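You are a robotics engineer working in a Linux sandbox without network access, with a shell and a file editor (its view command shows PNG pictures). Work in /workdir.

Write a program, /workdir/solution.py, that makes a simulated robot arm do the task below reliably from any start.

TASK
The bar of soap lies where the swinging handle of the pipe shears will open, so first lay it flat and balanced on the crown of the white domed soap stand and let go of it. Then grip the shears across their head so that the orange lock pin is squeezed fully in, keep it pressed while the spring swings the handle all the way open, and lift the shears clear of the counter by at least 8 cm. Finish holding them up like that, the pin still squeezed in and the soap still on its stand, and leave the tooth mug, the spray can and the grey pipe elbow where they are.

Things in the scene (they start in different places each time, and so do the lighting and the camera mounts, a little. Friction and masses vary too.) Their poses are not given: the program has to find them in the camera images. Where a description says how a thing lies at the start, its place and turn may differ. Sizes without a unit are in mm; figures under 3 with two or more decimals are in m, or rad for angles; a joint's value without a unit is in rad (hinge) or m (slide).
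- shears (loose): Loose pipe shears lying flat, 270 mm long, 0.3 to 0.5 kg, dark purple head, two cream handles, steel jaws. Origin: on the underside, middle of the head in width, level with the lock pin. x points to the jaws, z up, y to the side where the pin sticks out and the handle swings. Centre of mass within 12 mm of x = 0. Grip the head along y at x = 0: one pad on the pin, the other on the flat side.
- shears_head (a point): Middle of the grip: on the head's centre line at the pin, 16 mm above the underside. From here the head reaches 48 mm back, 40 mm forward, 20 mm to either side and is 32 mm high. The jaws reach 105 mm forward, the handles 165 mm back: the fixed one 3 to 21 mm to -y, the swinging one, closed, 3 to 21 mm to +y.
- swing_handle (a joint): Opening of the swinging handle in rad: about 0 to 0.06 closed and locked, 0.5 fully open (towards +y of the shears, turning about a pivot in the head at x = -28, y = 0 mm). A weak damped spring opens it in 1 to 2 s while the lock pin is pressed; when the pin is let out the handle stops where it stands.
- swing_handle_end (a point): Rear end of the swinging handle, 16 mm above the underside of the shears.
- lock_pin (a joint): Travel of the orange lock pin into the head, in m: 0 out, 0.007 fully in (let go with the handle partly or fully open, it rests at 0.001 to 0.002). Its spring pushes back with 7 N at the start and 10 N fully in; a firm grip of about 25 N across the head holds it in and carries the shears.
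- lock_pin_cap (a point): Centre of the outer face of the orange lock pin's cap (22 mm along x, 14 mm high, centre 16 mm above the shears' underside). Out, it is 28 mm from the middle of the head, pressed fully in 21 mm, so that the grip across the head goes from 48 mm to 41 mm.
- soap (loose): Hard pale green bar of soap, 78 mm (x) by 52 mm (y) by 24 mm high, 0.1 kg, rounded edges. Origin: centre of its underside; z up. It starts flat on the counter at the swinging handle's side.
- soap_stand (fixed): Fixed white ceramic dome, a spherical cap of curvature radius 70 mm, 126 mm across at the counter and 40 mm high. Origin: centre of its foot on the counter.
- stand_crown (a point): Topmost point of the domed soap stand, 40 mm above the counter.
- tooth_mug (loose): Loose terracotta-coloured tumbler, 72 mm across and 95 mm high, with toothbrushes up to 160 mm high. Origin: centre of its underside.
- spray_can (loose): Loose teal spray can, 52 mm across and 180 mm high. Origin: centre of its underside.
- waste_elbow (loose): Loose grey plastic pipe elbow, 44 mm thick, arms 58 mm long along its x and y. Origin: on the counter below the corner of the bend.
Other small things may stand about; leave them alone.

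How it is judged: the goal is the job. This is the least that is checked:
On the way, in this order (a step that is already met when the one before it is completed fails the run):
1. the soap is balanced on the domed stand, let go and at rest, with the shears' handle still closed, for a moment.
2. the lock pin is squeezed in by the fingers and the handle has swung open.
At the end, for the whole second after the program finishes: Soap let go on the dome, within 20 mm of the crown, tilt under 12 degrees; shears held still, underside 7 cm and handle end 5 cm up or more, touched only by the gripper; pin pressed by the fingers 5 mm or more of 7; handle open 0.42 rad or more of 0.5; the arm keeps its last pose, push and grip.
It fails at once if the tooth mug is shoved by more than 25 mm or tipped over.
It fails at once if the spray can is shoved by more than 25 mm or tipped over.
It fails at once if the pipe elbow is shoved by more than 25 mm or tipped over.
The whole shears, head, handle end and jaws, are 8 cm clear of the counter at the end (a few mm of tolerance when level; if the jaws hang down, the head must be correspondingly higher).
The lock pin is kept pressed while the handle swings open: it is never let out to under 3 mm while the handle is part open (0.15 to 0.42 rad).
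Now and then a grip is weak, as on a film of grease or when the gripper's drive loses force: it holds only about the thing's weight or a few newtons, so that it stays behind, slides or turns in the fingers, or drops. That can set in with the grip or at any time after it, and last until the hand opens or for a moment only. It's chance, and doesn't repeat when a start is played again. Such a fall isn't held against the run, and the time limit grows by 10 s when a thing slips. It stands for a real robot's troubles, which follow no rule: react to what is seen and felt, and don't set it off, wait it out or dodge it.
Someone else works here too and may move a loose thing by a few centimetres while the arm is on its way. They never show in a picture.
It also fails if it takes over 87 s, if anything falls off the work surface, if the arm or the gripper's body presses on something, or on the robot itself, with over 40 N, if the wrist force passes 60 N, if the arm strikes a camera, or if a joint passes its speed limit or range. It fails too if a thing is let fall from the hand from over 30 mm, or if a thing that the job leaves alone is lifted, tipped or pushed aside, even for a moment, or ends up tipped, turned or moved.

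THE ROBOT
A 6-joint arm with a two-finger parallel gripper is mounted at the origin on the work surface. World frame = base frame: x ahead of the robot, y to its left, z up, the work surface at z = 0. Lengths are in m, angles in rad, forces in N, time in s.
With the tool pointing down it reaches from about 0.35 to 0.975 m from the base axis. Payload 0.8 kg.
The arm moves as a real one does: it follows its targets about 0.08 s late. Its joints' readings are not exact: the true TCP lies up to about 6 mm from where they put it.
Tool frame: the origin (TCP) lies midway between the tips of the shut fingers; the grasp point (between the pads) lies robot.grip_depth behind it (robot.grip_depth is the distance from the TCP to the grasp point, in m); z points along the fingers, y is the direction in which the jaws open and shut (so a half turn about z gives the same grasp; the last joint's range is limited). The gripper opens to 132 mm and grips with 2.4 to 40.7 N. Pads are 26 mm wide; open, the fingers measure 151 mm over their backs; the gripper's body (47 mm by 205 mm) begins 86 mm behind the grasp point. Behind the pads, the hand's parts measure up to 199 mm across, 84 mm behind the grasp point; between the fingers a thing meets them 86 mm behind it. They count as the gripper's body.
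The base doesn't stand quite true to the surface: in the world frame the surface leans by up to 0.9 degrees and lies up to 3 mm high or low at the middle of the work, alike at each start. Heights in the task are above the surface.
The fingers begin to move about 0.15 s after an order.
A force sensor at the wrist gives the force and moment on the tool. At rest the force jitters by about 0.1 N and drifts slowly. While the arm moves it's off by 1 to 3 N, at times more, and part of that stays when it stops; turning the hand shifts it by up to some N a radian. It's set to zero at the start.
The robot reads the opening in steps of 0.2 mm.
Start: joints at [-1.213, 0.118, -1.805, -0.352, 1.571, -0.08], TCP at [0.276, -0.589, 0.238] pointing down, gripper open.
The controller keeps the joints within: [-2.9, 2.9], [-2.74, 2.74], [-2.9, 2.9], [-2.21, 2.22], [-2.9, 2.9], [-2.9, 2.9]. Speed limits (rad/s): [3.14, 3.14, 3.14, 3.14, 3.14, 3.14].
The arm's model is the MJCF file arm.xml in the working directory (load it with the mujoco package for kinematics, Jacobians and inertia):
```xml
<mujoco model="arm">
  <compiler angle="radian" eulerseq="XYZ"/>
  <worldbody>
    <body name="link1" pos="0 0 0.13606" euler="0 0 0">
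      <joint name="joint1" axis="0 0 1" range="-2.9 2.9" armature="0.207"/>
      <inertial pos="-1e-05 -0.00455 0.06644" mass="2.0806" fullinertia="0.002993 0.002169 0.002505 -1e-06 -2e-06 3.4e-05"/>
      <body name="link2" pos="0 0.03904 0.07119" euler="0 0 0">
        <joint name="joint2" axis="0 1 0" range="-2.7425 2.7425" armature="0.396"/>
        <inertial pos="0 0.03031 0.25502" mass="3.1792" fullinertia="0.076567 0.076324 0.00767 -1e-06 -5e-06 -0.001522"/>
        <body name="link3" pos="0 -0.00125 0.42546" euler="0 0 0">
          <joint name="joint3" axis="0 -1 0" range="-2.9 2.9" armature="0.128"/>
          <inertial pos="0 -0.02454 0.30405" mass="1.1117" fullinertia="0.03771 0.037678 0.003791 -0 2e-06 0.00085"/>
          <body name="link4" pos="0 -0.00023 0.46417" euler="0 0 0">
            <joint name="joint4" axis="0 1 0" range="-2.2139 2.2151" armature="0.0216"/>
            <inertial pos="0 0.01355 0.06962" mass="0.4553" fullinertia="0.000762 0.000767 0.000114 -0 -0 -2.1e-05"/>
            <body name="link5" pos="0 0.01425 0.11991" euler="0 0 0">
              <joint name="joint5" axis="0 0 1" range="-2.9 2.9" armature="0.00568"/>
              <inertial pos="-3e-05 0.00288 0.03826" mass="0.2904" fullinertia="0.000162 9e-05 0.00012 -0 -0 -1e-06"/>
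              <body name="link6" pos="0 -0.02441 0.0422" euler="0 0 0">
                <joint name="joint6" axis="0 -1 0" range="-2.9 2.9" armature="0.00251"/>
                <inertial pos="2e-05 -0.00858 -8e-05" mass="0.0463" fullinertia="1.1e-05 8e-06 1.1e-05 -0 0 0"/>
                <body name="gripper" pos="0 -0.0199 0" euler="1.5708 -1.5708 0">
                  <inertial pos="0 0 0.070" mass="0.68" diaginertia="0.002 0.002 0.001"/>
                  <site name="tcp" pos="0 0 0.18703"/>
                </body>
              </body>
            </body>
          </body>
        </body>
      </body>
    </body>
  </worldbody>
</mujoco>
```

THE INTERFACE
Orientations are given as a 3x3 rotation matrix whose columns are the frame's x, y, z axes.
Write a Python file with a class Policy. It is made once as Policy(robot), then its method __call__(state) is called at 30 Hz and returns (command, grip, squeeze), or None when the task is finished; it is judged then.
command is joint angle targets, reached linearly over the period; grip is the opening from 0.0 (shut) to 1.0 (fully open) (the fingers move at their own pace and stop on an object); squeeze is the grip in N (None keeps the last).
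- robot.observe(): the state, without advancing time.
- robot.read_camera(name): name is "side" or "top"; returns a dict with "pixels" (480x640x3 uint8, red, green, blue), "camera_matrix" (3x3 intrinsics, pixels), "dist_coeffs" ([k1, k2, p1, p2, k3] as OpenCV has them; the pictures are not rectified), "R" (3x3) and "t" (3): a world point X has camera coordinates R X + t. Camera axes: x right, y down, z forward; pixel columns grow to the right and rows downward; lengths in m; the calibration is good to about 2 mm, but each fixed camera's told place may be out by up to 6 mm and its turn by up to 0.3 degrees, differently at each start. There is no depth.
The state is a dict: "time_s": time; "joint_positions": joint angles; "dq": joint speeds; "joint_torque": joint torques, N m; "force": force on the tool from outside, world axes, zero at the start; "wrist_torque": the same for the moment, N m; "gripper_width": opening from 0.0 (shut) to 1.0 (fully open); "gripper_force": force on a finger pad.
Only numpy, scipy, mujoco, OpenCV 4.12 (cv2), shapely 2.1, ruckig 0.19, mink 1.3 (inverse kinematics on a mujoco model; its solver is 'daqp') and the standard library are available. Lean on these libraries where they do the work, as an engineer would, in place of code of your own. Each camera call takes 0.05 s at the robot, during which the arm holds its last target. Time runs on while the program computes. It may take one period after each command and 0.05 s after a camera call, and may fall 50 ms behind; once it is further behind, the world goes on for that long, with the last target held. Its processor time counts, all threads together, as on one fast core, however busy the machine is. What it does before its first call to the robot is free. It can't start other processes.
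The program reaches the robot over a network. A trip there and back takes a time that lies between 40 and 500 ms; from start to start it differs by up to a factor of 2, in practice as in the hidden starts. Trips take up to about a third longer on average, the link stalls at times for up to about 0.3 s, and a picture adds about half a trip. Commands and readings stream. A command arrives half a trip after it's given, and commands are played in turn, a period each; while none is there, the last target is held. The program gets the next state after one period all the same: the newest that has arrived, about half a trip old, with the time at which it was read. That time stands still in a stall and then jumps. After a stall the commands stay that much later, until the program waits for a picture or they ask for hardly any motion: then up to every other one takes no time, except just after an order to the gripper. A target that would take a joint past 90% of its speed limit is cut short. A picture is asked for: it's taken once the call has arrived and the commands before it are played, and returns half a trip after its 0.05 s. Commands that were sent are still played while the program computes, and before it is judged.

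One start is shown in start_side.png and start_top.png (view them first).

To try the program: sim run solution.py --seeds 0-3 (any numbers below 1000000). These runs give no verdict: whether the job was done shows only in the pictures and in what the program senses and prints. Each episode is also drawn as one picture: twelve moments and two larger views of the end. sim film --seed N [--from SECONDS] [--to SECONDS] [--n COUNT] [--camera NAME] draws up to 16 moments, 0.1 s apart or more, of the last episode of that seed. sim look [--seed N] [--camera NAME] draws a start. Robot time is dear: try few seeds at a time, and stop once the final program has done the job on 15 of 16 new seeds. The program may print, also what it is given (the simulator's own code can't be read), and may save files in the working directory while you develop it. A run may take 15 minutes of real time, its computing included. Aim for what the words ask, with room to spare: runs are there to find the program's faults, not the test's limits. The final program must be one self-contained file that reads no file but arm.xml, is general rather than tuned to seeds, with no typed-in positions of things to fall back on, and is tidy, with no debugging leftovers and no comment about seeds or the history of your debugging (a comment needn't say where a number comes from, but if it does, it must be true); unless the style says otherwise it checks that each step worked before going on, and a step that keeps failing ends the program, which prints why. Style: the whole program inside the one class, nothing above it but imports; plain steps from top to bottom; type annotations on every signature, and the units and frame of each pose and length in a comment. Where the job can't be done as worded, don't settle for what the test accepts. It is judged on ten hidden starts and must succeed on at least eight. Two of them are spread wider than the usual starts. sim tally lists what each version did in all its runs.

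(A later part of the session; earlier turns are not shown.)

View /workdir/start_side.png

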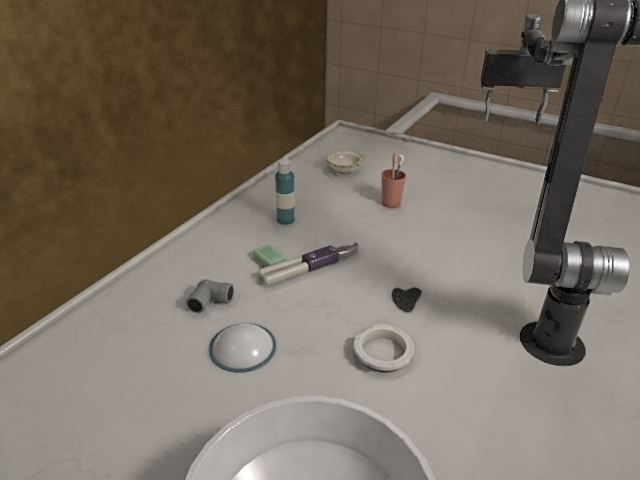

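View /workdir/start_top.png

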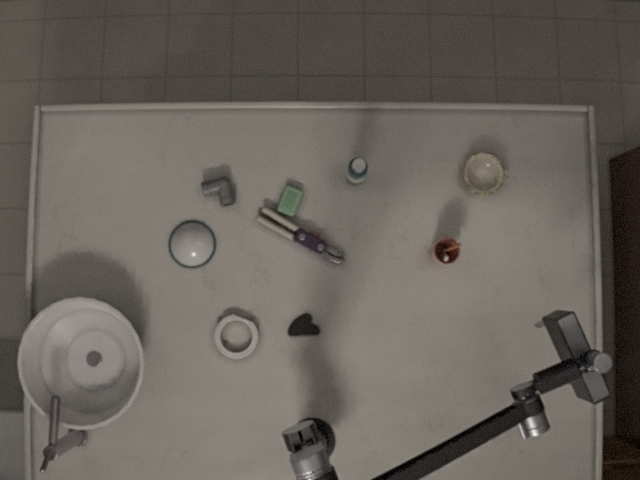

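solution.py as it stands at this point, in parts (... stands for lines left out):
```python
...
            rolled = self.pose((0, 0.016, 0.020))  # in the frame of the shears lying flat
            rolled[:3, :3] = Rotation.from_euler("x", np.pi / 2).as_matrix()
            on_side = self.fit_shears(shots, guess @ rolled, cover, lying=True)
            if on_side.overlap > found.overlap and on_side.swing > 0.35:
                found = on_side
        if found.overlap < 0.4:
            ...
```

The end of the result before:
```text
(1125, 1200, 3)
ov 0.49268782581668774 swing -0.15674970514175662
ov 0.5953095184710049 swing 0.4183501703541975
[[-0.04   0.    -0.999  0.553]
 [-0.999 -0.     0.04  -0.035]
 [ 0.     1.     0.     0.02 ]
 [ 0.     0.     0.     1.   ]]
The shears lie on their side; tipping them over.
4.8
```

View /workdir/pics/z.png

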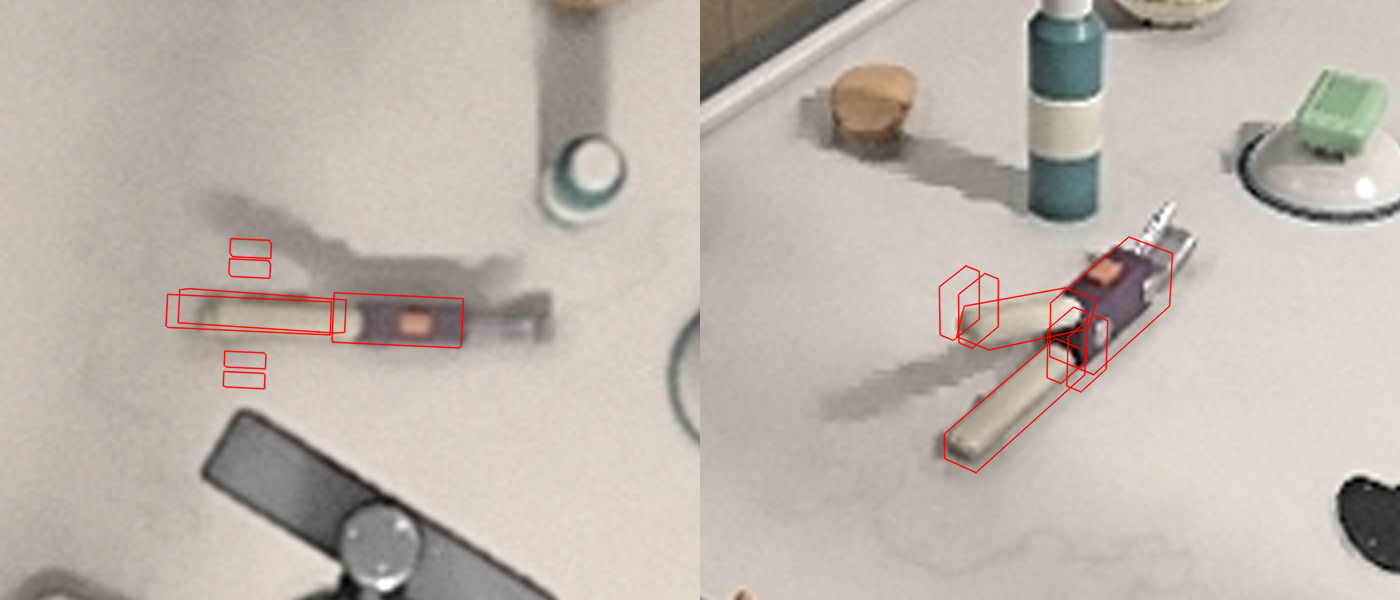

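```bash
cd /workdir; sed -i 's/on_side.swing > 0.35/on_side.swing > 0.3/' solution.py; awk 'length>120{print FILENAME": "FNR}' solution.py; wc -l solution.py; sed -n 1,470p solution.py
```

```bash
cd /workdir; sed -n '590,$p' solution.py
```

```text
solution.py: 828
solution.py: 938
986 solution.py
import itertools
from collections.abc import Callable, Generator, Iterator
from types import SimpleNamespace
from typing import Any

import cv2
import mink
import mujoco
import numpy as np
import ruckig
import shapely
from scipy import ndimage, optimize, special
from scipy.spatial.transform import Rotation
from shapely import affinity


class Policy:
    """Balance the soap on its stand, then squeeze the shears open and hold them up.

    Lengths are in m, angles in rad, forces in N and times in s. A pose is a 4x4 matrix in the
    world frame unless a comment says otherwise. The hand's pose is that of the TCP, the soap's
    that of its centre, the shears' that of their origin. Heights of things count from the counter.
    The steps are generators that yield once per period and raise RuntimeError when a check fails.
    """

    PERIOD = 1 / 30  # s
    TRIES = 4  # failures of one step that end the program
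    LAST_REGRIP = 66.0  # s; after this there is no time to put the shears down and start over

    # Hand, m in the tool frame
    STROKE = 0.132
    PAD_HALF_WIDTH = 0.013

    # Things, m in their own frames
    SOAP_SIZE = np.array([0.078, 0.052, 0.024])
    DOME_RADIUS = 0.070
    CROWN_HEIGHT = 0.040
    RIM_RADIUS, RIM_HEIGHT = 0.0665, 0.004
    PIN_HEIGHT = 0.016
    WIDTH_PIN_OUT, WIDTH_PIN_IN = 0.048, 0.041
    PIVOT = np.array([-0.028, 0.0, 0.0])
    HANDLE_OPEN = 0.5  # rad

    # Motion, m in the world frame
    LOOKOUT = (0.33, 0.0, 0.33)  # TCP place that leaves both cameras a clear view
    SAFE_HEIGHT = 0.23  # TCP height that passes over everything
    LIFT = 0.12

    # Map of the counter as the top camera sees it, m in the world frame: rows along x, columns along y
    MAP_CORNER = np.array([0.25, -0.60])
    MAP_CELL = 0.002
    MAP_SHAPE = (335, 600)

    def __init__(self, robot: Any) -> None:
        self.robot = robot
        self.model = mujoco.MjModel.from_xml_path("arm.xml")
        self.arm = mink.Configuration(self.model)
        self.tcp_task = mink.FrameTask("tcp", "site", position_cost=1.0, orientation_cost=0.3)
        self.state: dict = {}
        self.target = np.zeros(6)  # commanded joint angles, rad
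        self.opening = self.STROKE  # commanded gap between the pads, m
        self.squeeze = 20.0  # N
        self.release_opening = self.STROKE  # gap that frees the thing in the hand, m
        self.release_height = 0.0  # TCP height at which the thing in the hand is supported, m
        self.pace = 0.2  # speed of straight moves, m/s
        # Per camera, a turn (rotation vector, rad) and a shift (m) of its told pose, world frame
        self.camera_fix = {"top": np.zeros(6), "side": np.zeros(6)}
        self.bias = np.zeros(3)  # a place by the joint readings minus by the cameras, m, world frame
        self.stand = np.eye(4)  # pose of the centre of the stand's foot
        self.steps = self.job()

    def __call__(self, state: dict) -> tuple[np.ndarray, float, float] | None:
        self.state = state
        try:
            next(self.steps)
        except StopIteration:
            return None
        except RuntimeError as reason:
            print(f"Giving up: {reason}")
            return None
        return self.target, self.opening / self.STROKE, self.squeeze

    # ------------------------------------------------------------------ the job

    def job(self) -> Iterator[None]:
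        """Look at the counter and do the step that is due, until the shears are up."""
        self.target = self.state["joint_positions"].copy()
        self.align_cameras()
        tries = {"soap": 0, "shears": 0}
        while True:
            scene = self.survey(self.look(), shears_handled=tries["shears"] > 0)
            step = "shears" if self.is_balanced(scene.soap) else "soap"
            if tries[step] == self.TRIES:
                raise RuntimeError(f"the step with the {step} failed {self.TRIES} times")
            tries[step] += 1
            try:
                if step == "soap":
                    held = yield from self.pick_soap(scene)
                    yield from self.place_soap(scene, held)
                elif scene.shears[2, 2] < 0.5:
                    yield from self.tip_shears_flat(scene)
                else:
                    yield from self.lift_shears(scene)
                    return
            except RuntimeError as reason:
                print(f"At {self.state['time_s']:.1f} s, step with the {step}: {reason}.")
                if step == "shears" and self.pin_is_in() and self.state["time_s"] > self.LAST_REGRIP:
                    raise RuntimeError("there is no time to grip the shears again") from reason
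                yield from self.put_down()
            yield from self.withdraw()

    def pick_soap(self, scene: SimpleNamespace) -> Generator[None, None, np.ndarray]:
        """Grip and raise the soap. Returns its pose in the tool frame."""
        grasp = self.choose_grasp(self.soap_grasps(scene.soap), self.obstacles(scene, skip="soap"))
        yield from self.reach(scene, grasp, on_counter=scene.soap[2, 3] < 0.02)
        yield from self.close(25.0)
        if self.state["gripper_force"] < 15.0:
            print("The grip on the soap feels weak; gripping again.")
            yield from self.move_fingers(grasp.opening)
            yield from self.close(25.0)
        if abs(self.width() - grasp.width) > 0.005:
            raise RuntimeError(f"the fingers closed to {self.width() * 1000:.0f} mm, not on the soap")

        # Closing has centred the soap between the pads and squared it to them.
        hand = self.tcp(self.target)
        held = np.linalg.inv(hand) @ self.shifted(scene.soap, self.bias)
        held[1, 3] = 0.0
        axis = held[:3, np.argmax(abs(held[1, :3]))]
        square, _ = Rotation.align_vectors([0, np.sign(axis[1]), 0], axis)
        held[:3, :3] = square.as_matrix() @ held[:3, :3]

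        # Where the cameras now see it tells the bias along the direction of the grip.
        yield from self.move_line(self.shifted(hand, (0, 0, 0.05)))
        seen = self.see_held_soap(scene, held)
        if seen.in_view > 0.15:
            across = hand[:3, 1]
            self.bias += across * (across @ (self.hand()[:3, 3] - seen.pose[:3, 3] - self.bias))
        return held

    def place_soap(self, scene: SimpleNamespace, held: np.ndarray) -> Iterator[None]:
        """Set the soap (`held`: its pose in the tool frame) level on the crown and let go."""
        obstacles = self.obstacles(scene, skip="soap")
        goal = self.soap_goal()

        # Bring it over the stand; if it has turned in the fingers, lean the hand to make it level.
        for _ in range(3):
            place, room = self.choose_placement(scene, held, obstacles)
            yield from self.carry(place, obstacles)
            self.pace = 0.2 if room >= 0.025 else 0.08
            self.release_height, self.release_opening = place[2, 3], self.width() + 0.025
            yield from self.move_line(self.shifted(place, (0, 0, 0.02)))
            soap = self.see_held_soap(scene, held).pose
            if abs(soap[2, 2]) > np.cos(0.17):
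                break
            print("The soap has turned in the fingers.")
            held = np.linalg.inv(self.hand()) @ self.shifted(soap, self.bias)
        else:
            raise RuntimeError("the soap keeps turning in the fingers")

        # Centre it roughly and feel for the crown, which tells its height.
        miss = goal - soap[:3, 3]
        expected = self.hand()[2, 3] + miss[2]
        yield from self.move_line(self.shifted(self.tcp(self.target), (*miss[:2], 0)), settle=False)
        touch = yield from self.lower(expected - 0.012, slow_below=expected + 0.006, limit=2.5)
        if touch is None:
            raise RuntimeError("the soap did not meet the stand")
        self.release_height = touch

        # Centre it finely just clear of the crown: a wrist that still pressed would jerk on letting go.
        yield from self.move_line(self.at_height(self.tcp(self.target), touch + 0.002))
        level = self.hand() @ held
        for _ in range(3):
            yield from self.wait(0.3)
            shots = self.look()
            level[:3, 3] = goal + (0, 0, self.hand()[2, 3] - touch)
            found = self.fit_soap(shots, level, (0.01, 0.01, 0.0007, 0, 0, 0, 0), scene.cover)
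            if found.overlap < 0.6:
                raise RuntimeError("the soap is not over the crown")
            miss = goal - found.pose[:3, 3]
            centred = np.linalg.norm(miss[:2]) < 0.002
            place[:3, 3] = (*(self.hand()[:2, 3] + miss[:2]), touch + (0.0005 if centred else 0.002))
            yield from self.move_line(place)
            if centred:
                break
        yield from self.wait(0.3)
        yield from self.move_fingers(self.release_opening)

    def lift_shears(self, scene: SimpleNamespace) -> Iterator[None]:
        """Grip the head at the pin, squeeze, let the handle swing open, lift and check."""
        grasp = self.choose_grasp(self.shears_grasps(scene.shears), self.obstacles(scene, skip="shears"))
        yield from self.reach(scene, grasp, on_counter=True)

        # A grip too light for the pin's spring shows whether a pad is on the pin.
        yield from self.close(5.0)
        if not self.WIDTH_PIN_IN + 0.002 < self.width() < self.WIDTH_PIN_OUT + 0.012:
            raise RuntimeError(f"the fingers closed to {self.width() * 1000:.0f} mm, not on the pin")

        # Squeeze, and give the spring time to open the handle.
        for _ in range(2):
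            yield from self.close(38.0)
            for _ in range(4):
                yield from self.wait(1.0)
                lying = self.fit_shears(self.look(), scene.shears, scene.cover, lying=True)
                if lying.swing > self.HANDLE_OPEN - 0.04 or not self.pin_is_in():
                    break
            if self.pin_is_in():
                break
            print(f"The grip on the shears is {self.width() * 1000:.1f} mm wide; letting go.")
            yield from self.move_fingers(grasp.opening)
        else:
            raise RuntimeError("the fingers do not hold the pin in")

        # Lift, and look twice to see that they hang still.
        self.pace = min(self.pace, 0.1)
        yield from self.move_line(self.shifted(self.tcp(self.target), (0, 0, self.LIFT)))
        expected = self.shifted(lying.pose, (0, 0, self.LIFT))
        yield from self.wait(0.4)
        before = self.check_lifted(scene, expected)
        yield from self.wait(0.5)
        shears = self.check_lifted(scene, expected)
        if (before.ends - shears.ends)[:, 2].max() > 0.004:
            raise RuntimeError("the shears are sliding in the fingers")
        print(f"Done: soap {np.linalg.norm((scene.soap[:3, 3] - self.soap_goal())[:2]) * 1000:.1f} mm off the crown, "
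              f"shears {shears.ends[:, 2].min() * 1000:.0f} mm clear, handle open {shears.swing:.2f} rad, "
              f"grip {self.width() * 1000:.1f} mm wide.")

    def check_lifted(self, scene: SimpleNamespace, expected: np.ndarray) -> SimpleNamespace:
        """Check the shears against the pose `expected`. Returns their fit, with `ends` (m, world frame)."""
        shots = self.look()
        if not self.pin_is_in():
            raise RuntimeError(f"the grip is {self.width() * 1000:.1f} mm wide, so the pin is not held in")
        shears = self.fit_shears(shots, expected, scene.cover, lying=False)
        shears.ends = self.apply(shears.pose, np.array([[-0.165, 0, 0], [0.105, 0, 0]]))
        if shears.overlap < 0.45 or shears.ends[:, 2].min() < 0.095 or shears.pose[2, 3] < expected[2, 3] - 0.010:
            raise RuntimeError("the shears have slipped in the fingers")
        if shears.swing < self.HANDLE_OPEN - 0.06:
            raise RuntimeError(f"the handle is open by only {shears.swing:.2f} rad")
        if self.has_moved(scene, shots, "soap"):
            raise RuntimeError("the soap has left its place")
        return shears

    def tip_shears_flat(self, scene: SimpleNamespace) -> Iterator[None]:
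        """Push over, by their raised handle, shears that have fallen on their flat side."""
        print("The shears lie on their side; tipping them over.")
        obstacles = self.obstacles(scene, skip="shears")
        push = -scene.shears[:3, 2]  # towards their underside
        point = self.apply(scene.shears, np.array([-0.105, 0.0, self.PIN_HEIGHT])) - 0.04 * push
        for turn in np.linspace(0, 2 * np.pi, 4, endpoint=False):
            start = self.shifted(self.pose((*point[:2], 0.045), np.arctan2(push[1], push[0]) + turn, np.pi), self.bias)
            end = self.shifted(start, 0.075 * push)
            ways = [self.try_solve(hand) for hand in (start, end, self.at_height(start, self.SAFE_HEIGHT))]
            if all(joints is not None and self.clearance(joints, 0.004, obstacles) > 0.015 for joints in ways):
                break
        else:
            raise RuntimeError("there is no room to tip the shears over")
        self.opening, self.pace = 0.004, 0.2
        yield from self.move_joints(ways[2])
        yield from self.move_line(start)
        self.pace = 0.06
        yield from self.move_line(end)
        self.pace = 0.2

    def pin_is_in(self) -> bool:
        return abs(self.width() - self.WIDTH_PIN_IN) < 0.0013

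    def soap_goal(self) -> np.ndarray:
        """Centre (m, world frame) of a soap that lies on the crown."""
        return self.stand[:3, 3] + (0, 0, self.CROWN_HEIGHT + self.SOAP_SIZE[2] / 2)

    def is_balanced(self, soap: np.ndarray) -> bool:
        """Whether the soap lies on the crown. 8 mm off centre it would lean by under 7 degrees."""
        return bool(np.linalg.norm(soap[:3, 3] - self.soap_goal()) < 0.008)

    def reach(self, scene: SimpleNamespace, grasp: SimpleNamespace, on_counter: bool) -> Iterator[None]:
        """Bring the open fingers round a thing, watching on the way for anything being moved."""
        self.opening, self.squeeze = grasp.opening, 20.0
        self.pace = 0.2 if grasp.room >= 0.018 else 0.08  # the arm keeps to a line better when slow
        hand = self.shifted(grasp.pose, self.bias)
        yield from self.move_joints(self.solve(self.at_height(hand, self.SAFE_HEIGHT)))
        self.check_unmoved(scene)
        yield from self.move_line(self.shifted(hand, (0, 0, 0.045)))
        self.check_unmoved(scene)

        if on_counter:
            # Feel for the counter, then rise by the planned gap under the fingertips.
            gap = grasp.pose[2, 3] - self.PAD_HALF_WIDTH * abs(hand[2, 0])
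            counter = hand[2, 3] - gap
            touch = yield from self.lower(counter - 0.015, slow_below=counter + 0.010)
            if touch is None:
                raise RuntimeError("the fingers did not find the counter")
            error = touch - counter
            if error > 0.014:
                raise RuntimeError("the fingers met something on the way down")
            self.bias[2] += error
            hand[2, 3] += error
            yield from self.move_line(hand)
        elif (yield from self.lower(hand[2, 3], slow_below=hand[2, 3] + 0.010)) is not None:
            raise RuntimeError("the fingers met something on the way down")
        self.check_unmoved(scene)
        self.release_height, self.release_opening = hand[2, 3], grasp.opening

    def check_unmoved(self, scene: SimpleNamespace) -> None:
        shots = self.look()
        for thing in ("soap", "head", "can", "mug"):
            if self.has_moved(scene, shots, thing):
                raise RuntimeError(f"the {thing} has been moved")

    def put_down(self) -> Iterator[None]:
        """Set down whatever is in the hand, straight below, and open the fingers."""
        if self.opening > 0:
            return
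        if self.width() > 0.01:
            touch = yield from self.lower(self.release_height, slow_below=self.release_height + 0.008, limit=12.0)
            if touch is not None:
                yield from self.move_line(self.at_height(self.tcp(self.target), touch + 0.001))
        yield from self.move_fingers(self.release_opening)

    def withdraw(self) -> Iterator[None]:
        """Rise straight up and get out of the cameras' way."""
        hand = self.tcp(self.target)
        if hand[2, 3] < self.SAFE_HEIGHT - 0.005:
            yield from self.move_line(self.at_height(hand, self.SAFE_HEIGHT), settle=False)
        yield from self.move_joints(self.solve(self.pose(self.LOOKOUT, np.pi, np.pi)))

    # ------------------------------------------------------------------ planning

    def grasp_pose(self, point: np.ndarray, yaw: float, lean: float) -> np.ndarray:
        """Hand pose that grips at `point` (world), leaning about the grip axis, tips off the counter."""
        depth = self.robot.grip_depth
        lowest = 0.0025 + self.PAD_HALF_WIDTH * abs(np.sin(lean)) + depth * np.cos(lean)
        return self.pose((*point[:2], max(point[2], lowest)), yaw, np.pi + lean) @ self.pose((0, 0, depth))

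    def soap_grasps(self, soap: np.ndarray) -> Iterator[SimpleNamespace]:
        """Grips across the soap's width or length from which it can be laid flat."""
        normal = soap[:3, 2] * np.copysign(1.0, soap[2, 2])
        for index, extra_cost in ((1, 0.0), (0, 0.15)):
            axis, width = soap[:3, index], self.SOAP_SIZE[index]
            if abs(axis[2]) > 0.35:
                continue
            for turn, lean, slide in itertools.product((0, np.pi), np.linspace(-0.8, 0.8, 9),
                                                       np.linspace(-0.018, 0.018, 5)):
                yaw = np.arctan2(-axis[0], axis[1]) + turn
                point = soap[:3, 3] + slide * np.array([np.cos(yaw), np.sin(yaw), 0])
                pose = self.grasp_pose(point, yaw, lean)
                facing = abs(pose[:3, 2] @ normal)
                if facing > 0.68:
                    cost = extra_cost + 0.15 * (abs(lean) + np.arccos(min(facing, 1))) + 10 * abs(slide)
                    yield SimpleNamespace(pose=pose, width=width, cost=cost)

    def shears_grasps(self, shears: np.ndarray) -> Iterator[SimpleNamespace]:
        """Grips across the head with one pad on the pin."""
        point = self.apply(shears, np.array([0, (self.WIDTH_PIN_OUT - 0.040) / 2, self.PIN_HEIGHT]))
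        for turn, lean in itertools.product((0, np.pi), np.linspace(-0.8, 0.8, 17)):
            pose = self.grasp_pose(point, np.arctan2(shears[1, 0], shears[0, 0]) + turn, lean)
            yield SimpleNamespace(pose=pose, width=self.WIDTH_PIN_OUT, cost=0.3 * abs(lean))

    def choose_grasp(self, grasps: Iterator[SimpleNamespace], obstacles: list) -> SimpleNamespace:
        """The grip and opening with the most room, up to 20 mm, and the least cost."""
        best = SimpleNamespace(score=-np.inf, room=0.0)
        for grasp in sorted(grasps, key=lambda g: g.cost):
            if 1 - grasp.cost <= best.score:
                break
            joints = self.try_solve(grasp.pose)
            if joints is None or self.try_solve(self.at_height(grasp.pose, self.SAFE_HEIGHT), joints) is None:
                continue
            for play in (0.020, 0.015, 0.011, 0.008):  # on either side of the thing
                opening = grasp.width + 2 * play
                room = min(self.clearance(joints, opening, obstacles), play + 0.003, 0.020)
                score = room / 0.020 - grasp.cost - 0.01 * abs(joints[5])
                if score > best.score:
                    best = SimpleNamespace(**vars(grasp), opening=opening, room=room, score=score)
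                if room >= play:
                    break
        if best.room < 0.003:
            raise RuntimeError("there is no room for the hand")
        return best

    def choose_placement(self, scene: SimpleNamespace, held: np.ndarray, obstacles: list) -> tuple[np.ndarray, float]:
        """Hand pose that puts the soap level on the crown in good view, and the room (m) around it."""
        flip = np.pi if held[2, 2] > 0 else 0.0
        others = [obstacle for obstacle in obstacles if obstacle.name != "stand"]
        options = []
        for yaw in np.linspace(-np.pi, np.pi, 18, endpoint=False):
            soap = self.pose(self.soap_goal(), yaw, flip)
            hand = self.shifted(soap @ np.linalg.inv(held), self.bias)
            joints = self.try_solve(hand)
            if joints is None or self.try_solve(self.at_height(hand, self.SAFE_HEIGHT), joints) is None:
                continue
            room = self.clearance(joints, self.width() + 0.025, others)
            solids = self.robot_solids(joints, self.width()) + scene.cover
            in_view = 0.0
            for shot in scene.shots:
                outline = self.outline(shot, self.soap_points(soap))
                hidden = shapely.union_all([self.outline(shot, solid) for solid in solids])
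                in_view += outline.difference(hidden).area / outline.area
            if room > 0.005:
                score = min(room, 0.03) * 100 + in_view - 0.05 * abs(joints[5] - self.target[5])
                options.append((score, hand, room))
        if not options:
            raise RuntimeError("there is no room for the hand at the stand")
        return max(options, key=lambda option: option[0])[1:]

    def obstacles(self, scene: SimpleNamespace, skip: str) -> list[SimpleNamespace]:
        """Upright prisms round the things: a footprint (m, world frame) and a height (m)."""
        shears = np.vstack(self.shears_parts(scene.shears, scene.swing))
        soap = self.soap_points(scene.soap)
        prisms = [("can", shapely.Point(scene.can).buffer(0.027, 4), 0.182),
                  ("mug", shapely.Point(scene.mug).buffer(0.050, 4), 0.162),
                  ("shears", shapely.MultiPoint(shears[:, :2]).convex_hull, shears[:, 2].max()),
                  ("soap", shapely.MultiPoint(soap[:, :2]).convex_hull, soap[:, 2].max())]
        prisms += [("other", footprint, 0.05) for footprint in scene.others]
        for inset, height in ((0.0, 0.032), (0.005, 0.040), (0.011, 0.044)):
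            prisms.append(("elbow", scene.elbow.buffer(-inset), height))
        for radius, height in ((0.066, 0.012), (0.056, 0.024), (0.044, 0.034), (0.028, self.CROWN_HEIGHT)):
            prisms.append(("stand", shapely.Point(self.stand[:2, 3]).buffer(radius, 4), height))
        return [SimpleNamespace(name=name, footprint=footprint, height=height)
                for name, footprint, height in prisms if name != skip]

    def clearance(self, joints: np.ndarray, opening: float, obstacles: list) -> float:
        """Least distance (m) from the robot to the obstacles, and from all but its fingers to the counter.

        Distances to tall things count less, since the hand passes them while it moves fastest.
        """
        solids = self.robot_solids(joints, opening, spacing=0.02)
        least = min(solid[:, 2].min() for solid in solids[4:]) - 0.015
        points = np.vstack(solids)
        for obstacle in obstacles:
            near = points[points[:, 2] < obstacle.height + 0.06]
            if len(near):
                sideways = shapely.distance(obstacle.footprint, shapely.points(near[:, :2]))
                gap = np.hypot(sideways, np.maximum(near[:, 2] - obstacle.height, 0)).min()
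                least = min(least, gap * (0.75 if obstacle.height > 0.1 else 1.0))
        return float(least)

    # ------------------------------------------------------------------ moving

    def carry(self, place: np.ndarray, obstacles: list) -> Iterator[None]:
        """Take the hand to above the pose `place`, at the lowest height at which the way is clear."""
        hand = self.tcp(self.target)
        for height in (0.11, 0.16, self.SAFE_HEIGHT):
            start = self.solve(self.at_height(hand, height), self.target)
            end = self.solve(self.at_height(place, height))
            if all(self.clearance(joints, self.width(), obstacles) > 0.05 for joints in np.linspace(start, end, 12)):
                break
        yield from self.move_line(self.at_height(hand, height), settle=False)
        yield from self.move_joints(end, speed=0.9, settle=False)

    def profile(self, distance: float, speed: float) -> np.ndarray:
        """Shares of a smooth move over `distance` at up to `speed`, one per period."""
        if distance < 1e-5:
            return np.ones(1)
        request, trajectory = ruckig.InputParameter(1), ruckig.Trajectory(1)
        request.current_position, request.target_position = [0.0], [distance]
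        request.max_velocity, request.max_acceleration, request.max_jerk = [speed], [2.5 * speed], [15 * speed]
        ruckig.Ruckig(1).calculate(request, trajectory)
        times = np.linspace(0, trajectory.duration, int(trajectory.duration / self.PERIOD) + 2)[1:]
        return np.array([trajectory.at_time(time)[0][0] for time in times]) / distance

    def move_joints(self, goal: np.ndarray, speed: float = 1.2, settle: bool = True) -> Iterator[None]:
        """Move to the joint angles `goal` at up to `speed` rad/s, the last joint at up to twice that."""
        start = self.target
        for share in self.profile(np.max(abs(goal - start) * (1, 1, 1, 1, 1, 0.55)), speed):
            self.target = start + share * (goal - start)
            yield
        if settle:
            yield from self.settle()

    def move_line(self, goal: np.ndarray, settle: bool = True) -> Iterator[None]:
        """Move the TCP in a straight line to the pose `goal`."""
        start = self.tcp(self.target)[:3, 3]
```

```text
    @staticmethod
    def box(low: Any, high: Any, spacing: float = 1.0) -> np.ndarray:
        """Points that fill a box at most `spacing` apart; by default its corners."""
        counts = np.ceil(abs(np.subtract(high, low)) / spacing).astype(int).clip(1)
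        return low + np.indices(counts + 1).reshape(3, -1).T / counts * np.subtract(high, low)

    @staticmethod
    def circles(*levels: tuple[float, float]) -> np.ndarray:
        """Points on circles about the z axis, each given as (radius, height)."""
        angles = np.linspace(0, 2 * np.pi, 32, endpoint=False)
        return np.vstack([np.c_[radius * np.cos(angles), radius * np.sin(angles), np.full(32, height)]
                          for radius, height in levels])

    def robot_solids(self, joints: np.ndarray, opening: float, spacing: float = 1.0) -> list[np.ndarray]:
        """Boxes (points, m, world frame) round the robot; the first four are the fingers."""
        hand, half, pad = self.tcp(joints), opening / 2, self.PAD_HALF_WIDTH
        boxes = []  # (pose of a frame, two opposite corners in that frame)
        for side in (-1, 1):
            boxes.append((hand, (-pad, side * half, -0.034), (pad, side * (half + 0.0095), 0)))
            boxes.append((hand, (-pad, side * half, -0.095), (pad, side * (half + 0.017), -0.043)))
        boxes.append((hand, (-0.0235, -0.1025, -0.180), (0.0235, 0.1025, -0.095)))
        boxes.append((hand, (-0.028, -0.028, -0.280), (0.028, 0.028, -0.180)))
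        for link, low, high in (("link4", (-0.030, -0.020, -0.030), (0.030, 0.045, 0.150)),
                                ("link3", (-0.035, -0.080, -0.040), (0.035, 0.010, 0.500)),
                                ("link2", (-0.045, -0.010, -0.040), (0.045, 0.080, 0.470))):
            boxes.append((self.arm.get_transform_frame_to_world(link, "body").as_matrix(), low, high))
        return [self.apply(frame, self.box(low, high, spacing)) for frame, low, high in boxes]

    def soap_points(self, soap: np.ndarray) -> np.ndarray:
        """Corners (m, world frame) of the soap, with bevels for its rounded edges."""
        halves = self.SOAP_SIZE / 2 - 0.005 * (1 - np.eye(3))
        return self.apply(soap, np.vstack([self.box(-half, half) for half in halves]))

    def shears_parts(self, shears: np.ndarray, swing: float) -> list[np.ndarray]:
        """Corners (m, world frame) of the head, the fixed handle, the swinging handle and the jaws."""
        hinge = shears @ self.pose(self.PIVOT, -swing) @ self.pose(-self.PIVOT)
        return [self.apply(shears, self.box((-0.048, -0.020, 0.0), (0.040, 0.020, 0.032))),
                self.apply(shears, self.box((-0.163, -0.021, 0.005), (-0.050, -0.003, 0.027))),
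                self.apply(hinge, self.box((-0.163, 0.003, 0.005), (-0.050, 0.021, 0.027))),
                self.apply(shears, self.box((0.042, -0.018, 0.005), (0.105, 0.018, 0.027)))]

    # ------------------------------------------------------------------ pictures

    def look(self) -> list[SimpleNamespace]:
        """Take the top and the side picture and turn each into one 0..1 image per kind of colour."""
        pictures = {name: self.robot.read_camera(name) for name in ("top", "side")}
        self.state = self.robot.observe()
        solids = [solid - self.bias for solid in self.robot_solids(self.state["joint_positions"], self.width())]
        shots = []
        for name, picture in pictures.items():
            shot = SimpleNamespace(name=name, picture=picture)
            self.aim(shot, self.camera_fix[name])
            pixels = picture["pixels"].astype(np.float32)
            counter = np.median(self.to_map(shot, pixels, 0.0)[::5, ::5].reshape(-1, 3), axis=0)
            red, green, blue = cv2.split(cv2.GaussianBlur(pixels / counter, (0, 0), 0.6))
            light = (red + green + blue) / 3
            greenness = (green - (red + blue) / 2) / np.maximum(light, 0.35)
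            warmth = (red - blue) / np.maximum(light, 0.35)
            around = cv2.morphologyEx(red, cv2.MORPH_CLOSE, np.ones((7, 7)))
            yellowness = self.stand_out((red + green) / 2 - blue, 500)
            blueness = np.maximum(-yellowness, self.stand_out(blue - red, 500))
            pale = self.ramp(cv2.dilate(np.maximum(greenness, warmth / 3), np.ones((3, 3))), 0.10, 0.07)
            shot.colour = {
                "soap": np.maximum(greenness - 0.02, 0) / 0.2 * self.ramp(warmth + 0.6 * greenness, -0.16, -0.08)
                * self.ramp(warmth, 0.2, 0.1),
                "head": np.maximum(-greenness - 0.02, 0) / 0.15 * self.ramp(warmth, 0.18, 0.10),
                "handle": np.clip(yellowness - 0.005, 0, 0.06) / 0.04 * pale,
                "can": np.maximum(-warmth - 0.06, 0) / 0.25,
                "mug": self.ramp(warmth, 0.15, 0.45) * self.ramp(-greenness, 0.02, 0.08),
                "elbow": self.ramp(blueness, 0.002, 0.015) * self.ramp(self.stand_out(light, 100), -0.04, -0.15),
                "other": ((light < 0.5) | (warmth > 0.25)).astype(np.float32),
                "rim": np.maximum(0.95 - red / np.maximum(around, 0.1), 0) / 0.45 * self.ramp(warmth, 0.05, 0.0),
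            }
            shot.free = ~self.mask(shot, solids, 2.0)
            shots.append(shot)
        return shots

    @staticmethod
    def ramp(values: np.ndarray, low: float, high: float) -> np.ndarray:
        return np.clip((values - low) / (high - low), 0, 1)

    @staticmethod
    def stand_out(image: np.ndarray, gain: float) -> np.ndarray:
        """An image less its local median; `gain` scales its values to whole steps within +-127."""
        median = cv2.medianBlur((128 + gain * image).clip(0, 255).astype(np.uint8), 61)
        return image - (median - np.float32(127.5)) / gain

    @staticmethod
    def full(strength: np.ndarray) -> float:
        """The strength of colour that a thing has in this light, from pixels on and around it."""
        coloured = strength[strength > 0.2]
        return max(0.9 * np.median(coloured), 0.3) if coloured.size > 10 else 1.0

    @staticmethod
    def aim(shot: SimpleNamespace, fix: np.ndarray) -> None:
        """Give the shot its camera's told pose, turned and shifted by `fix` (rad, m, world frame)."""
        told_r, told_t = shot.picture["R"], shot.picture["t"]
        shot.place = fix[3:] - told_r.T @ told_t
        shot.rotation = told_r @ cv2.Rodrigues(fix[:3])[0]

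    @staticmethod
    def project(shot: SimpleNamespace, points: np.ndarray) -> np.ndarray:
        """Pixels (column, row) of points in the world frame."""
        seen = (points - shot.place) @ shot.rotation.T
        return cv2.projectPoints(seen, np.zeros(3), np.zeros(3), shot.picture["camera_matrix"],
                                 shot.picture["dist_coeffs"])[0].reshape(-1, 2)

    def outline(self, shot: SimpleNamespace, solid: np.ndarray) -> shapely.Polygon:
        return shapely.multipoints(self.project(shot, solid)).convex_hull

    def mask(self, shot: SimpleNamespace, solids: list[np.ndarray], margin: float) -> np.ndarray:
        """The pixels that the solids cover, widened by `margin` pixels."""
        image = np.zeros(shot.picture["pixels"].shape[:2], np.uint8)
        for solid in solids:
            corners = shapely.get_coordinates(self.outline(shot, solid).buffer(margin, 2))
            cv2.fillConvexPoly(image, corners.round().astype(np.int32), 1)
        return image > 0

    def coverage(self, shot: SimpleNamespace, solid: np.ndarray, pixels: np.ndarray) -> np.ndarray:
        """How far (0..1) a convex solid covers each of the pixels in a slightly blurred picture."""
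        corners = self.project(shot, solid)
        hull = corners[cv2.convexHull(corners.astype(np.float32), returnPoints=False).ravel()]
        edges = np.roll(hull, -1, axis=0) - hull
        outward = np.c_[edges[:, 1], -edges[:, 0]] / (np.linalg.norm(edges, axis=1)[:, None] + 1e-9)
        return special.expit(-(pixels @ outward.T - np.sum(outward * hull, axis=1)).max(axis=1) / 0.6)

    def to_map(self, shot: SimpleNamespace, image: np.ndarray, height: float) -> np.ndarray:
        """Resample an image onto the map, taking all in it to be `height` m above the counter."""
        cell_to_ray = np.c_[(0, self.MAP_CELL, 0), (self.MAP_CELL, 0, 0), (*self.MAP_CORNER, height) - shot.place]
        lookup = cv2.initUndistortRectifyMap(shot.picture["camera_matrix"], shot.picture["dist_coeffs"],
                                             np.linalg.inv(shot.rotation @ cell_to_ray), np.eye(3),
                                             self.MAP_SHAPE[::-1], cv2.CV_32FC1)
        return cv2.remap(image, *lookup, cv2.INTER_LINEAR, borderMode=cv2.BORDER_REPLICATE)

    def blob(self, top: SimpleNamespace, thing: str, height: float) -> np.ndarray:
        """Points (x, y; m, world frame) of the largest patch of a thing's colour, taken at `height`."""
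        strength = self.to_map(top, top.colour[thing], height)
        seen = strength > max(0.5 * cv2.blur(strength, (13, 13)).max(), 0.15)
        labels, _ = ndimage.label(ndimage.binary_dilation(seen, iterations=2))
        sizes = np.bincount(labels[seen], minlength=1)
        if sizes.max() < 40:
            raise RuntimeError(f"the {thing} is not to be seen")
        return (self.MAP_CORNER + self.MAP_CELL * np.argwhere(seen & (labels == sizes.argmax()))).astype(np.float32)

    def blob_pose(self, top: SimpleNamespace, thing: str, height: float) -> np.ndarray:
        """Level pose at the middle of an oblong thing's patch, with x along its length."""
        centre, (length, breadth), degrees = cv2.minAreaRect(self.blob(top, thing, height))
        return self.pose((*centre, height), np.radians(degrees) + (np.pi / 2 if length < breadth else 0))

    def has_moved(self, scene: SimpleNamespace, shots: list[SimpleNamespace], thing: str) -> bool:
        """Whether a thing's colour has turned up beside where it was; the arm can only hide colour."""
        for before, now in zip(scene.shots, shots):
            near = self.mask(now, [scene.solids[thing]], 25.0) & before.free & now.free
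            full = self.full(before.colour[thing][near])
            was = cv2.dilate(before.colour[thing], np.ones((3, 3))) > 0.3 * full
            if np.count_nonzero(near & ~was & (now.colour[thing] > 0.8 * full)) > 5:
                return True
        return False

    # ------------------------------------------------------------------ finding things

    def fit(self, shots: list[SimpleNamespace], guess: np.ndarray, spread: tuple,
            shape: Callable[[np.ndarray, float], list[tuple]], cover: list[np.ndarray]) -> SimpleNamespace:
        """Match the outlines of solids to their colours in the pictures.

        `spread` says how far the pose may be from `guess`: three shifts (m, world frame), three
        turns (rad, own frame) and one extra value; zero holds a value. `shape(pose, extra)` lists
        (colour, solids, solids in front). Pixels behind `cover` or the robot are left out.
        Returns the pose, the extra value, the overlap (0..1) of outline and colour, and the share in view.
        """
        spread = np.array(spread)
        loose = spread > 0

        def unpack(scaled: np.ndarray) -> tuple[np.ndarray, float]:
            values = np.zeros(7)
            values[loose] = scaled * spread[loose]
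            pose = self.shifted(guess, values[:3])
            pose[:3, :3] = guess[:3, :3] @ cv2.Rodrigues(values[3:6])[0]
            return pose, values[6]

        patches, wanted = [], 0
        for shot in shots:
            usable = shot.free & ~self.mask(shot, cover, 1.5)
            for index, (colour, solids, _) in enumerate(shape(guess, 0.0)):
                region = self.mask(shot, solids, 7.0)
                rows, columns = np.nonzero(region & usable)
                wanted += np.count_nonzero(region)
                strength = shot.colour[colour][rows, columns]
                patches.append((shot, index, np.c_[columns, rows], np.minimum(strength / self.full(strength), 1)))

        def drawn(scaled: np.ndarray) -> np.ndarray:
            parts, values = shape(*unpack(scaled)), []
            for shot, index, pixels, _ in patches:
                _, solids, in_front = parts[index]
                value = np.minimum(sum(self.coverage(shot, solid, pixels) for solid in solids), 1)
                for solid in in_front:
                    value = np.maximum(value - self.coverage(shot, solid, pixels), 0)
                values.append(value)
            return np.concatenate(values)

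        seen = np.concatenate([patch[3] for patch in patches])
        result = optimize.least_squares(lambda scaled: np.r_[drawn(scaled) - seen, 0.5 * scaled],
                                        np.zeros(loose.sum()), ftol=1e-3, xtol=1e-3, max_nfev=15)
        pose, extra = unpack(result.x)
        model = drawn(result.x)
        overlap = np.minimum(model, seen).sum() / max(np.maximum(model, seen).sum(), 1.0)
        return SimpleNamespace(pose=pose, extra=extra, overlap=overlap, in_view=len(seen) / max(wanted, 1))

    def fit_soap(self, shots: list[SimpleNamespace], guess: np.ndarray, spread: tuple,
                 cover: list[np.ndarray]) -> SimpleNamespace:
        return self.fit(shots, guess, spread, lambda pose, _: [("soap", [self.soap_points(pose)], [])], cover)

    def fit_stand(self, shot: SimpleNamespace, guess: np.ndarray, cover: list[np.ndarray]) -> SimpleNamespace:
        """Fit the pose of the stand's foot to the dark rim round the dome."""
        rim = self.circles((self.RIM_RADIUS, 0.0), (self.RIM_RADIUS, self.RIM_HEIGHT))
        heights = np.linspace(self.RIM_HEIGHT, self.CROWN_HEIGHT - 0.001, 6)
        radii = np.sqrt(self.DOME_RADIUS ** 2 - (heights + self.DOME_RADIUS - self.CROWN_HEIGHT) ** 2)
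        dome = self.circles(*zip(radii, heights))
        return self.fit([shot], guess, (0.02, 0.02, 0, 0, 0, 0, 0),
                        lambda pose, _: [("rim", [self.apply(pose, rim)], [self.apply(pose, dome)])], cover)

    def handle_colour(self, shots: list[SimpleNamespace], shears: np.ndarray, swing: float) -> float:
        """Sum over the pictures of the mean handle colour where the handles would end."""
        ends = np.vstack([np.linspace(part[:4].mean(axis=0), part.mean(axis=0), 12)
                          for part in self.shears_parts(shears, swing)[1:3]])
        return sum(ndimage.map_coordinates(shot.colour["handle"], self.project(shot, ends).T[::-1], order=1).mean()
                   for shot in shots)

    def fit_shears(self, shots: list[SimpleNamespace], guess: np.ndarray, cover: list[np.ndarray],
                   lying: bool) -> SimpleNamespace:
        """Fit the pose of the shears near `guess`, and the opening of their handle (`swing`, rad)."""
        swing = max(np.linspace(0, self.HANDLE_OPEN, 11), key=lambda angle: self.handle_colour(shots, guess, angle))

        def shape(pose: np.ndarray, extra: float) -> list[tuple]:
            head, fixed, swinging, _ = self.shears_parts(pose, swing + extra)
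            bolts = [self.apply(pose, self.circles((0.007, 0.033))[::4] + (x, 0, 0)) for x in (-0.028, 0.030)]
            return [("head", [head], [fixed, swinging, *bolts]), ("handle", [fixed, swinging], [])]

        spread = (0.02, 0.02, 0, *0.2 * abs(guess[2, :3]).round(), 0.2) if lying else (0.004, 0.004, 0.02, 0, 0.3, 0.05, 0.1)
        found = self.fit(shots, guess, spread, shape, cover)
        found.swing = swing + found.extra
        return found

    def see_held_soap(self, scene: SimpleNamespace, held: np.ndarray) -> SimpleNamespace:
        """Fit the pose of the soap in the hand; `held` is its expected pose in the tool frame."""
        shots = self.look()
        if self.width() < self.SOAP_SIZE[1] - 0.005:
            raise RuntimeError("the soap has slipped out of the fingers")
        grip_axis = np.eye(3)[np.argmax(abs(held[1, :3]))]  # soap frame; it can only turn about this
        fits = []
        for turn in (0.0, 0.6, -0.6, 1.2, -1.2):
            guess = self.shifted(self.hand() @ held, -self.bias)
            guess[:3, :3] = guess[:3, :3] @ Rotation.from_rotvec(turn * grip_axis).as_matrix()
            fits.append(self.fit_soap(shots, guess, (0.01, 0.01, 0.004, *(0.1 * grip_axis), 0), scene.cover))
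            if fits[0].overlap > 0.85:
                break
        found = max(fits, key=lambda fit: fit.overlap + 0.03 * (fit is fits[0]))
        if found.overlap < 0.6:
            raise RuntimeError("the soap is not to be seen in the fingers")
        return found

    def find_soap(self, shots: list[SimpleNamespace], cover: list[np.ndarray]) -> np.ndarray:
        """Pose of the soap: flat on the counter or the crown, or else however it has fallen."""
        half = self.SOAP_SIZE / 2
        guess = self.blob_pose(shots[0], "soap", half[2])
        if np.linalg.norm(guess[:2, 3] - self.stand[:2, 3]) < 0.035:
            guess = self.blob_pose(shots[0], "soap", self.CROWN_HEIGHT + half[2])
            return self.fit_soap(shots, guess, (0.02, 0.02, 0.002, 0.1, 0.1, 0.2, 0), cover).pose
        flat = self.fit_soap(shots, guess, (0.02, 0.02, 0, 0, 0, 0.2, 0), cover)
        if flat.overlap > 0.75:
            return flat.pose
        fits = [flat]
        for turn in ((0, 0, 0), (0.7, 0, 0), (-0.7, 0, 0), (1.57, 0, 0), (0, 0.6, 0), (0, -0.6, 0), (0, 1.57, 0)):
            fallen = self.blob_pose(shots[0], "soap", 0.03)
            fallen[:3, :3] = fallen[:3, :3] @ Rotation.from_rotvec(turn).as_matrix()
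            fits.append(self.fit_soap(shots, fallen, (0.02, 0.02, 0.02, 0.5, 0.5, 0.5, 0), cover))
        return max(fits, key=lambda found: found.overlap + 0.04 * (found is flat)).pose

    def guess_shears(self, top: SimpleNamespace) -> np.ndarray:
        """Rough pose of the shears from their head, with the handles on the right end."""
        head = self.at_height(self.blob_pose(top, "head", 0.025), 0.0)
        options = [head @ self.pose((0, 0, 0), turn + skew) @ self.pose((0.004, 0, 0))
                   for turn in (0, np.pi) for skew in (0, -0.08, 0.08, -0.16, 0.16)]
        return max(options, key=lambda pose: max(self.handle_colour([top], pose, swing) for swing in (0, 0.25, 0.5)))

    def find_shears(self, shots: list[SimpleNamespace], cover: list[np.ndarray], handled: bool) -> SimpleNamespace:
        """Fit of the shears lying flat or, if they have been `handled` and may have fallen, pin up."""
        guess = self.guess_shears(shots[0])
        found = self.fit_shears(shots, guess, cover, lying=True)
        if handled:
            rolled = self.pose((0, 0.016, 0.020))  # in the frame of the shears lying flat
            rolled[:3, :3] = Rotation.from_euler("x", np.pi / 2).as_matrix()
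            on_side = self.fit_shears(shots, guess @ rolled, cover, lying=True)
            if on_side.overlap > found.overlap and on_side.swing > 0.3:
                found = on_side
        if found.overlap < 0.4:
            raise RuntimeError("the shears are not to be seen")
        return found

    def map_peak(self, match: np.ndarray) -> np.ndarray:
        """Place (x, y; m, world frame) of the highest value in a map."""
        return self.MAP_CORNER + self.MAP_CELL * np.array(np.unravel_index(match.argmax(), match.shape))

    def find_can(self, shots: list[SimpleNamespace]) -> np.ndarray:
        """Place (x, y; m, world frame) of the can, by the teal band between its label and its cap."""
        top, side = shots
        match = sum(cv2.blur(self.to_map(shot, shot.colour["can"], height), (21, 21))
                    for shot, height in ((top, 0.14), (side, 0.125), (side, 0.025)))
        band = self.circles((0.026, 0.093), (0.026, 0.145), (0.019, 0.153))
        cap = self.circles((0.017, 0.153), (0.017, 0.180))
        found = self.fit(shots, self.pose((*self.map_peak(match), 0)), (0.02, 0.02, 0, 0, 0, 0, 0),
                         lambda pose, _: [("can", [self.apply(pose, band)], [self.apply(pose, cap)])], [])
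        if found.overlap < 0.25:
            raise RuntimeError("the can is not to be seen")
        return found.pose[:2, 3]

    def find_tall_things(self, shots: list[SimpleNamespace]) -> tuple[np.ndarray, np.ndarray, list[np.ndarray]]:
        """Places (x, y; m, world frame) of the can and the mug, and solids round the two."""
        can = self.find_can(shots)
        mug = self.blob(shots[0], "mug", 0.07).mean(axis=0)
        return can, mug, [self.circles((0.027, 0.0), (0.027, 0.18)) + (*can, 0),
                          self.circles((0.032, 0.0), (0.040, 0.095), (0.035, 0.16)) + (*mug, 0)]

    def find_stand(self, top: SimpleNamespace) -> np.ndarray:
        """Rough pose of the stand's foot: the best match of a thin, dark ring."""
        radius = np.hypot(*np.mgrid[-40:41, -40:41]) * self.MAP_CELL
        ring = np.exp(-((radius - self.RIM_RADIUS + 0.002) / 0.003) ** 2)
        match = cv2.filter2D(self.to_map(top, np.minimum(top.colour["rim"] / 0.3, 1), 0.0), -1, ring / ring.sum())
        if match.max() < 0.6:
            raise RuntimeError("the soap stand is not to be seen")
        return self.pose((*self.map_peak(match), 0))

    def find_elbow(self, top: SimpleNamespace, known: list[np.ndarray]) -> shapely.Polygon:
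        """Footprint (m, world frame) of the best match of a bluish grey L outside the `known` solids."""
        grey = self.to_map(top, top.colour["elbow"] * (top.free & ~self.mask(top, known, 2.0)), 0.022)
        elbow = shapely.LineString([(0.058, 0), (0, 0), (0, 0.058)]).buffer(0.022, 4, cap_style="flat")
        cells = np.mgrid[-32:33, -32:33] * self.MAP_CELL
        options = []
        for degrees in range(0, 360, 15):
            turned = affinity.rotate(elbow, degrees, origin=(0, 0))
            match = cv2.filter2D(grey, -1, shapely.contains_xy(turned.buffer(-0.003), *cells).astype(np.float32))
            options.append((match.max(), affinity.translate(turned, *self.map_peak(match))))
        return max(options, key=lambda option: option[0])[1]

    def find_other_things(self, top: SimpleNamespace, known: list[np.ndarray]) -> list[shapely.Polygon]:
        """Footprints (m, world frame) of dark or strongly coloured things outside the `known` solids."""
        seen = self.to_map(top, top.colour["other"] * (top.free & ~self.mask(top, known, 2.0)), 0.01) > 0.5
        labels, count = ndimage.label(ndimage.binary_opening(seen, np.ones((11, 11))))
        return [shapely.multipoints(self.MAP_CORNER + self.MAP_CELL * np.argwhere(labels == label)).convex_hull.buffer(0.004, 2)
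                for label in range(1, count + 1)]

    def survey(self, shots: list[SimpleNamespace], shears_handled: bool) -> SimpleNamespace:
        """Find everything on the counter. The arm has to be out of the top camera's way."""
        can, mug, cover = self.find_tall_things(shots)
        shears = self.find_shears(shots, cover, shears_handled)
        parts = self.shears_parts(shears.pose, shears.swing)
        soap = self.find_soap(shots, cover + parts)
        solids = {"can": cover[0], "mug": cover[1], "head": parts[0], "soap": self.soap_points(soap)}
        stand = self.apply(self.stand, self.circles((self.RIM_RADIUS, 0.0), (0.03, self.CROWN_HEIGHT)))
        known = [*solids.values(), np.vstack(parts), stand]
        elbow = self.find_elbow(shots[0], known)
        others = [other for other in self.find_other_things(shots[0], known) if not elbow.contains(other.centroid)]
        return SimpleNamespace(shots=shots, soap=soap, shears=shears.pose, swing=shears.swing, can=can, mug=mug,
                               elbow=elbow, others=others, cover=cover, solids=solids)

    def align_cameras(self) -> None:
        """Find the stand, and correct both cameras' poses so that they agree on what both see."""
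        shots = self.look()
        top = shots[0]
        _, _, cover = self.find_tall_things(shots)
        poses = [self.find_stand(top), self.guess_shears(top), self.blob_pose(top, "soap", self.SOAP_SIZE[2] / 2)]
        places, pixels, weights = [], [], []  # per camera, of these three things
        for shot in shots:
            for _ in range(2):  # the second round starts from the first one's result
                stand = self.fit_stand(shot, poses[0], cover)
                shears = self.fit_shears([shot], poses[1], cover, lying=True)
                hidden = cover + self.shears_parts(shears.pose, shears.swing)
                soap = self.fit_soap([shot], poses[2], (0.02, 0.02, 0, 0, 0, 0.2, 0), hidden)
                poses = [stand.pose, shears.pose, soap.pose]
            places.append(np.array([pose[:3, 3] for pose in poses]))  # m, world frame
            pixels.append(self.project(shot, places[-1]))
            weights.append(np.array([[10 * stand.in_view ** 4], [1.5 * shears.in_view ** 2], [3 * soap.in_view ** 2]]))
        # The side camera's spread also takes up the counter's unknown lean and height.
        fix_spread = np.array([[0.002, 0.002, 0.002, 0.003, 0.003, 0.004], [0.003, 0.003, 0.002, 0.003, 0.003, 0.005]])

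        def residuals(values: np.ndarray) -> np.ndarray:
            points = np.c_[values[12:].reshape(3, 2), places[0][:, 2]]
            misses = [values[:12]]
            for shot, fix, seen, weight in zip(shots, values[:12].reshape(2, 6) * fix_spread, pixels, weights):
                self.aim(shot, fix)
                misses.append(((self.project(shot, points) - seen) * weight).ravel())
            return np.concatenate(misses)

        values = optimize.least_squares(residuals, np.r_[np.zeros(12), places[0][:, :2].ravel()],
                                        x_scale="jac", ftol=1e-5).x
        self.camera_fix = dict(zip(("top", "side"), values[:12].reshape(2, 6) * fix_spread))
        self.stand = self.pose((*values[12:14], 0))
```

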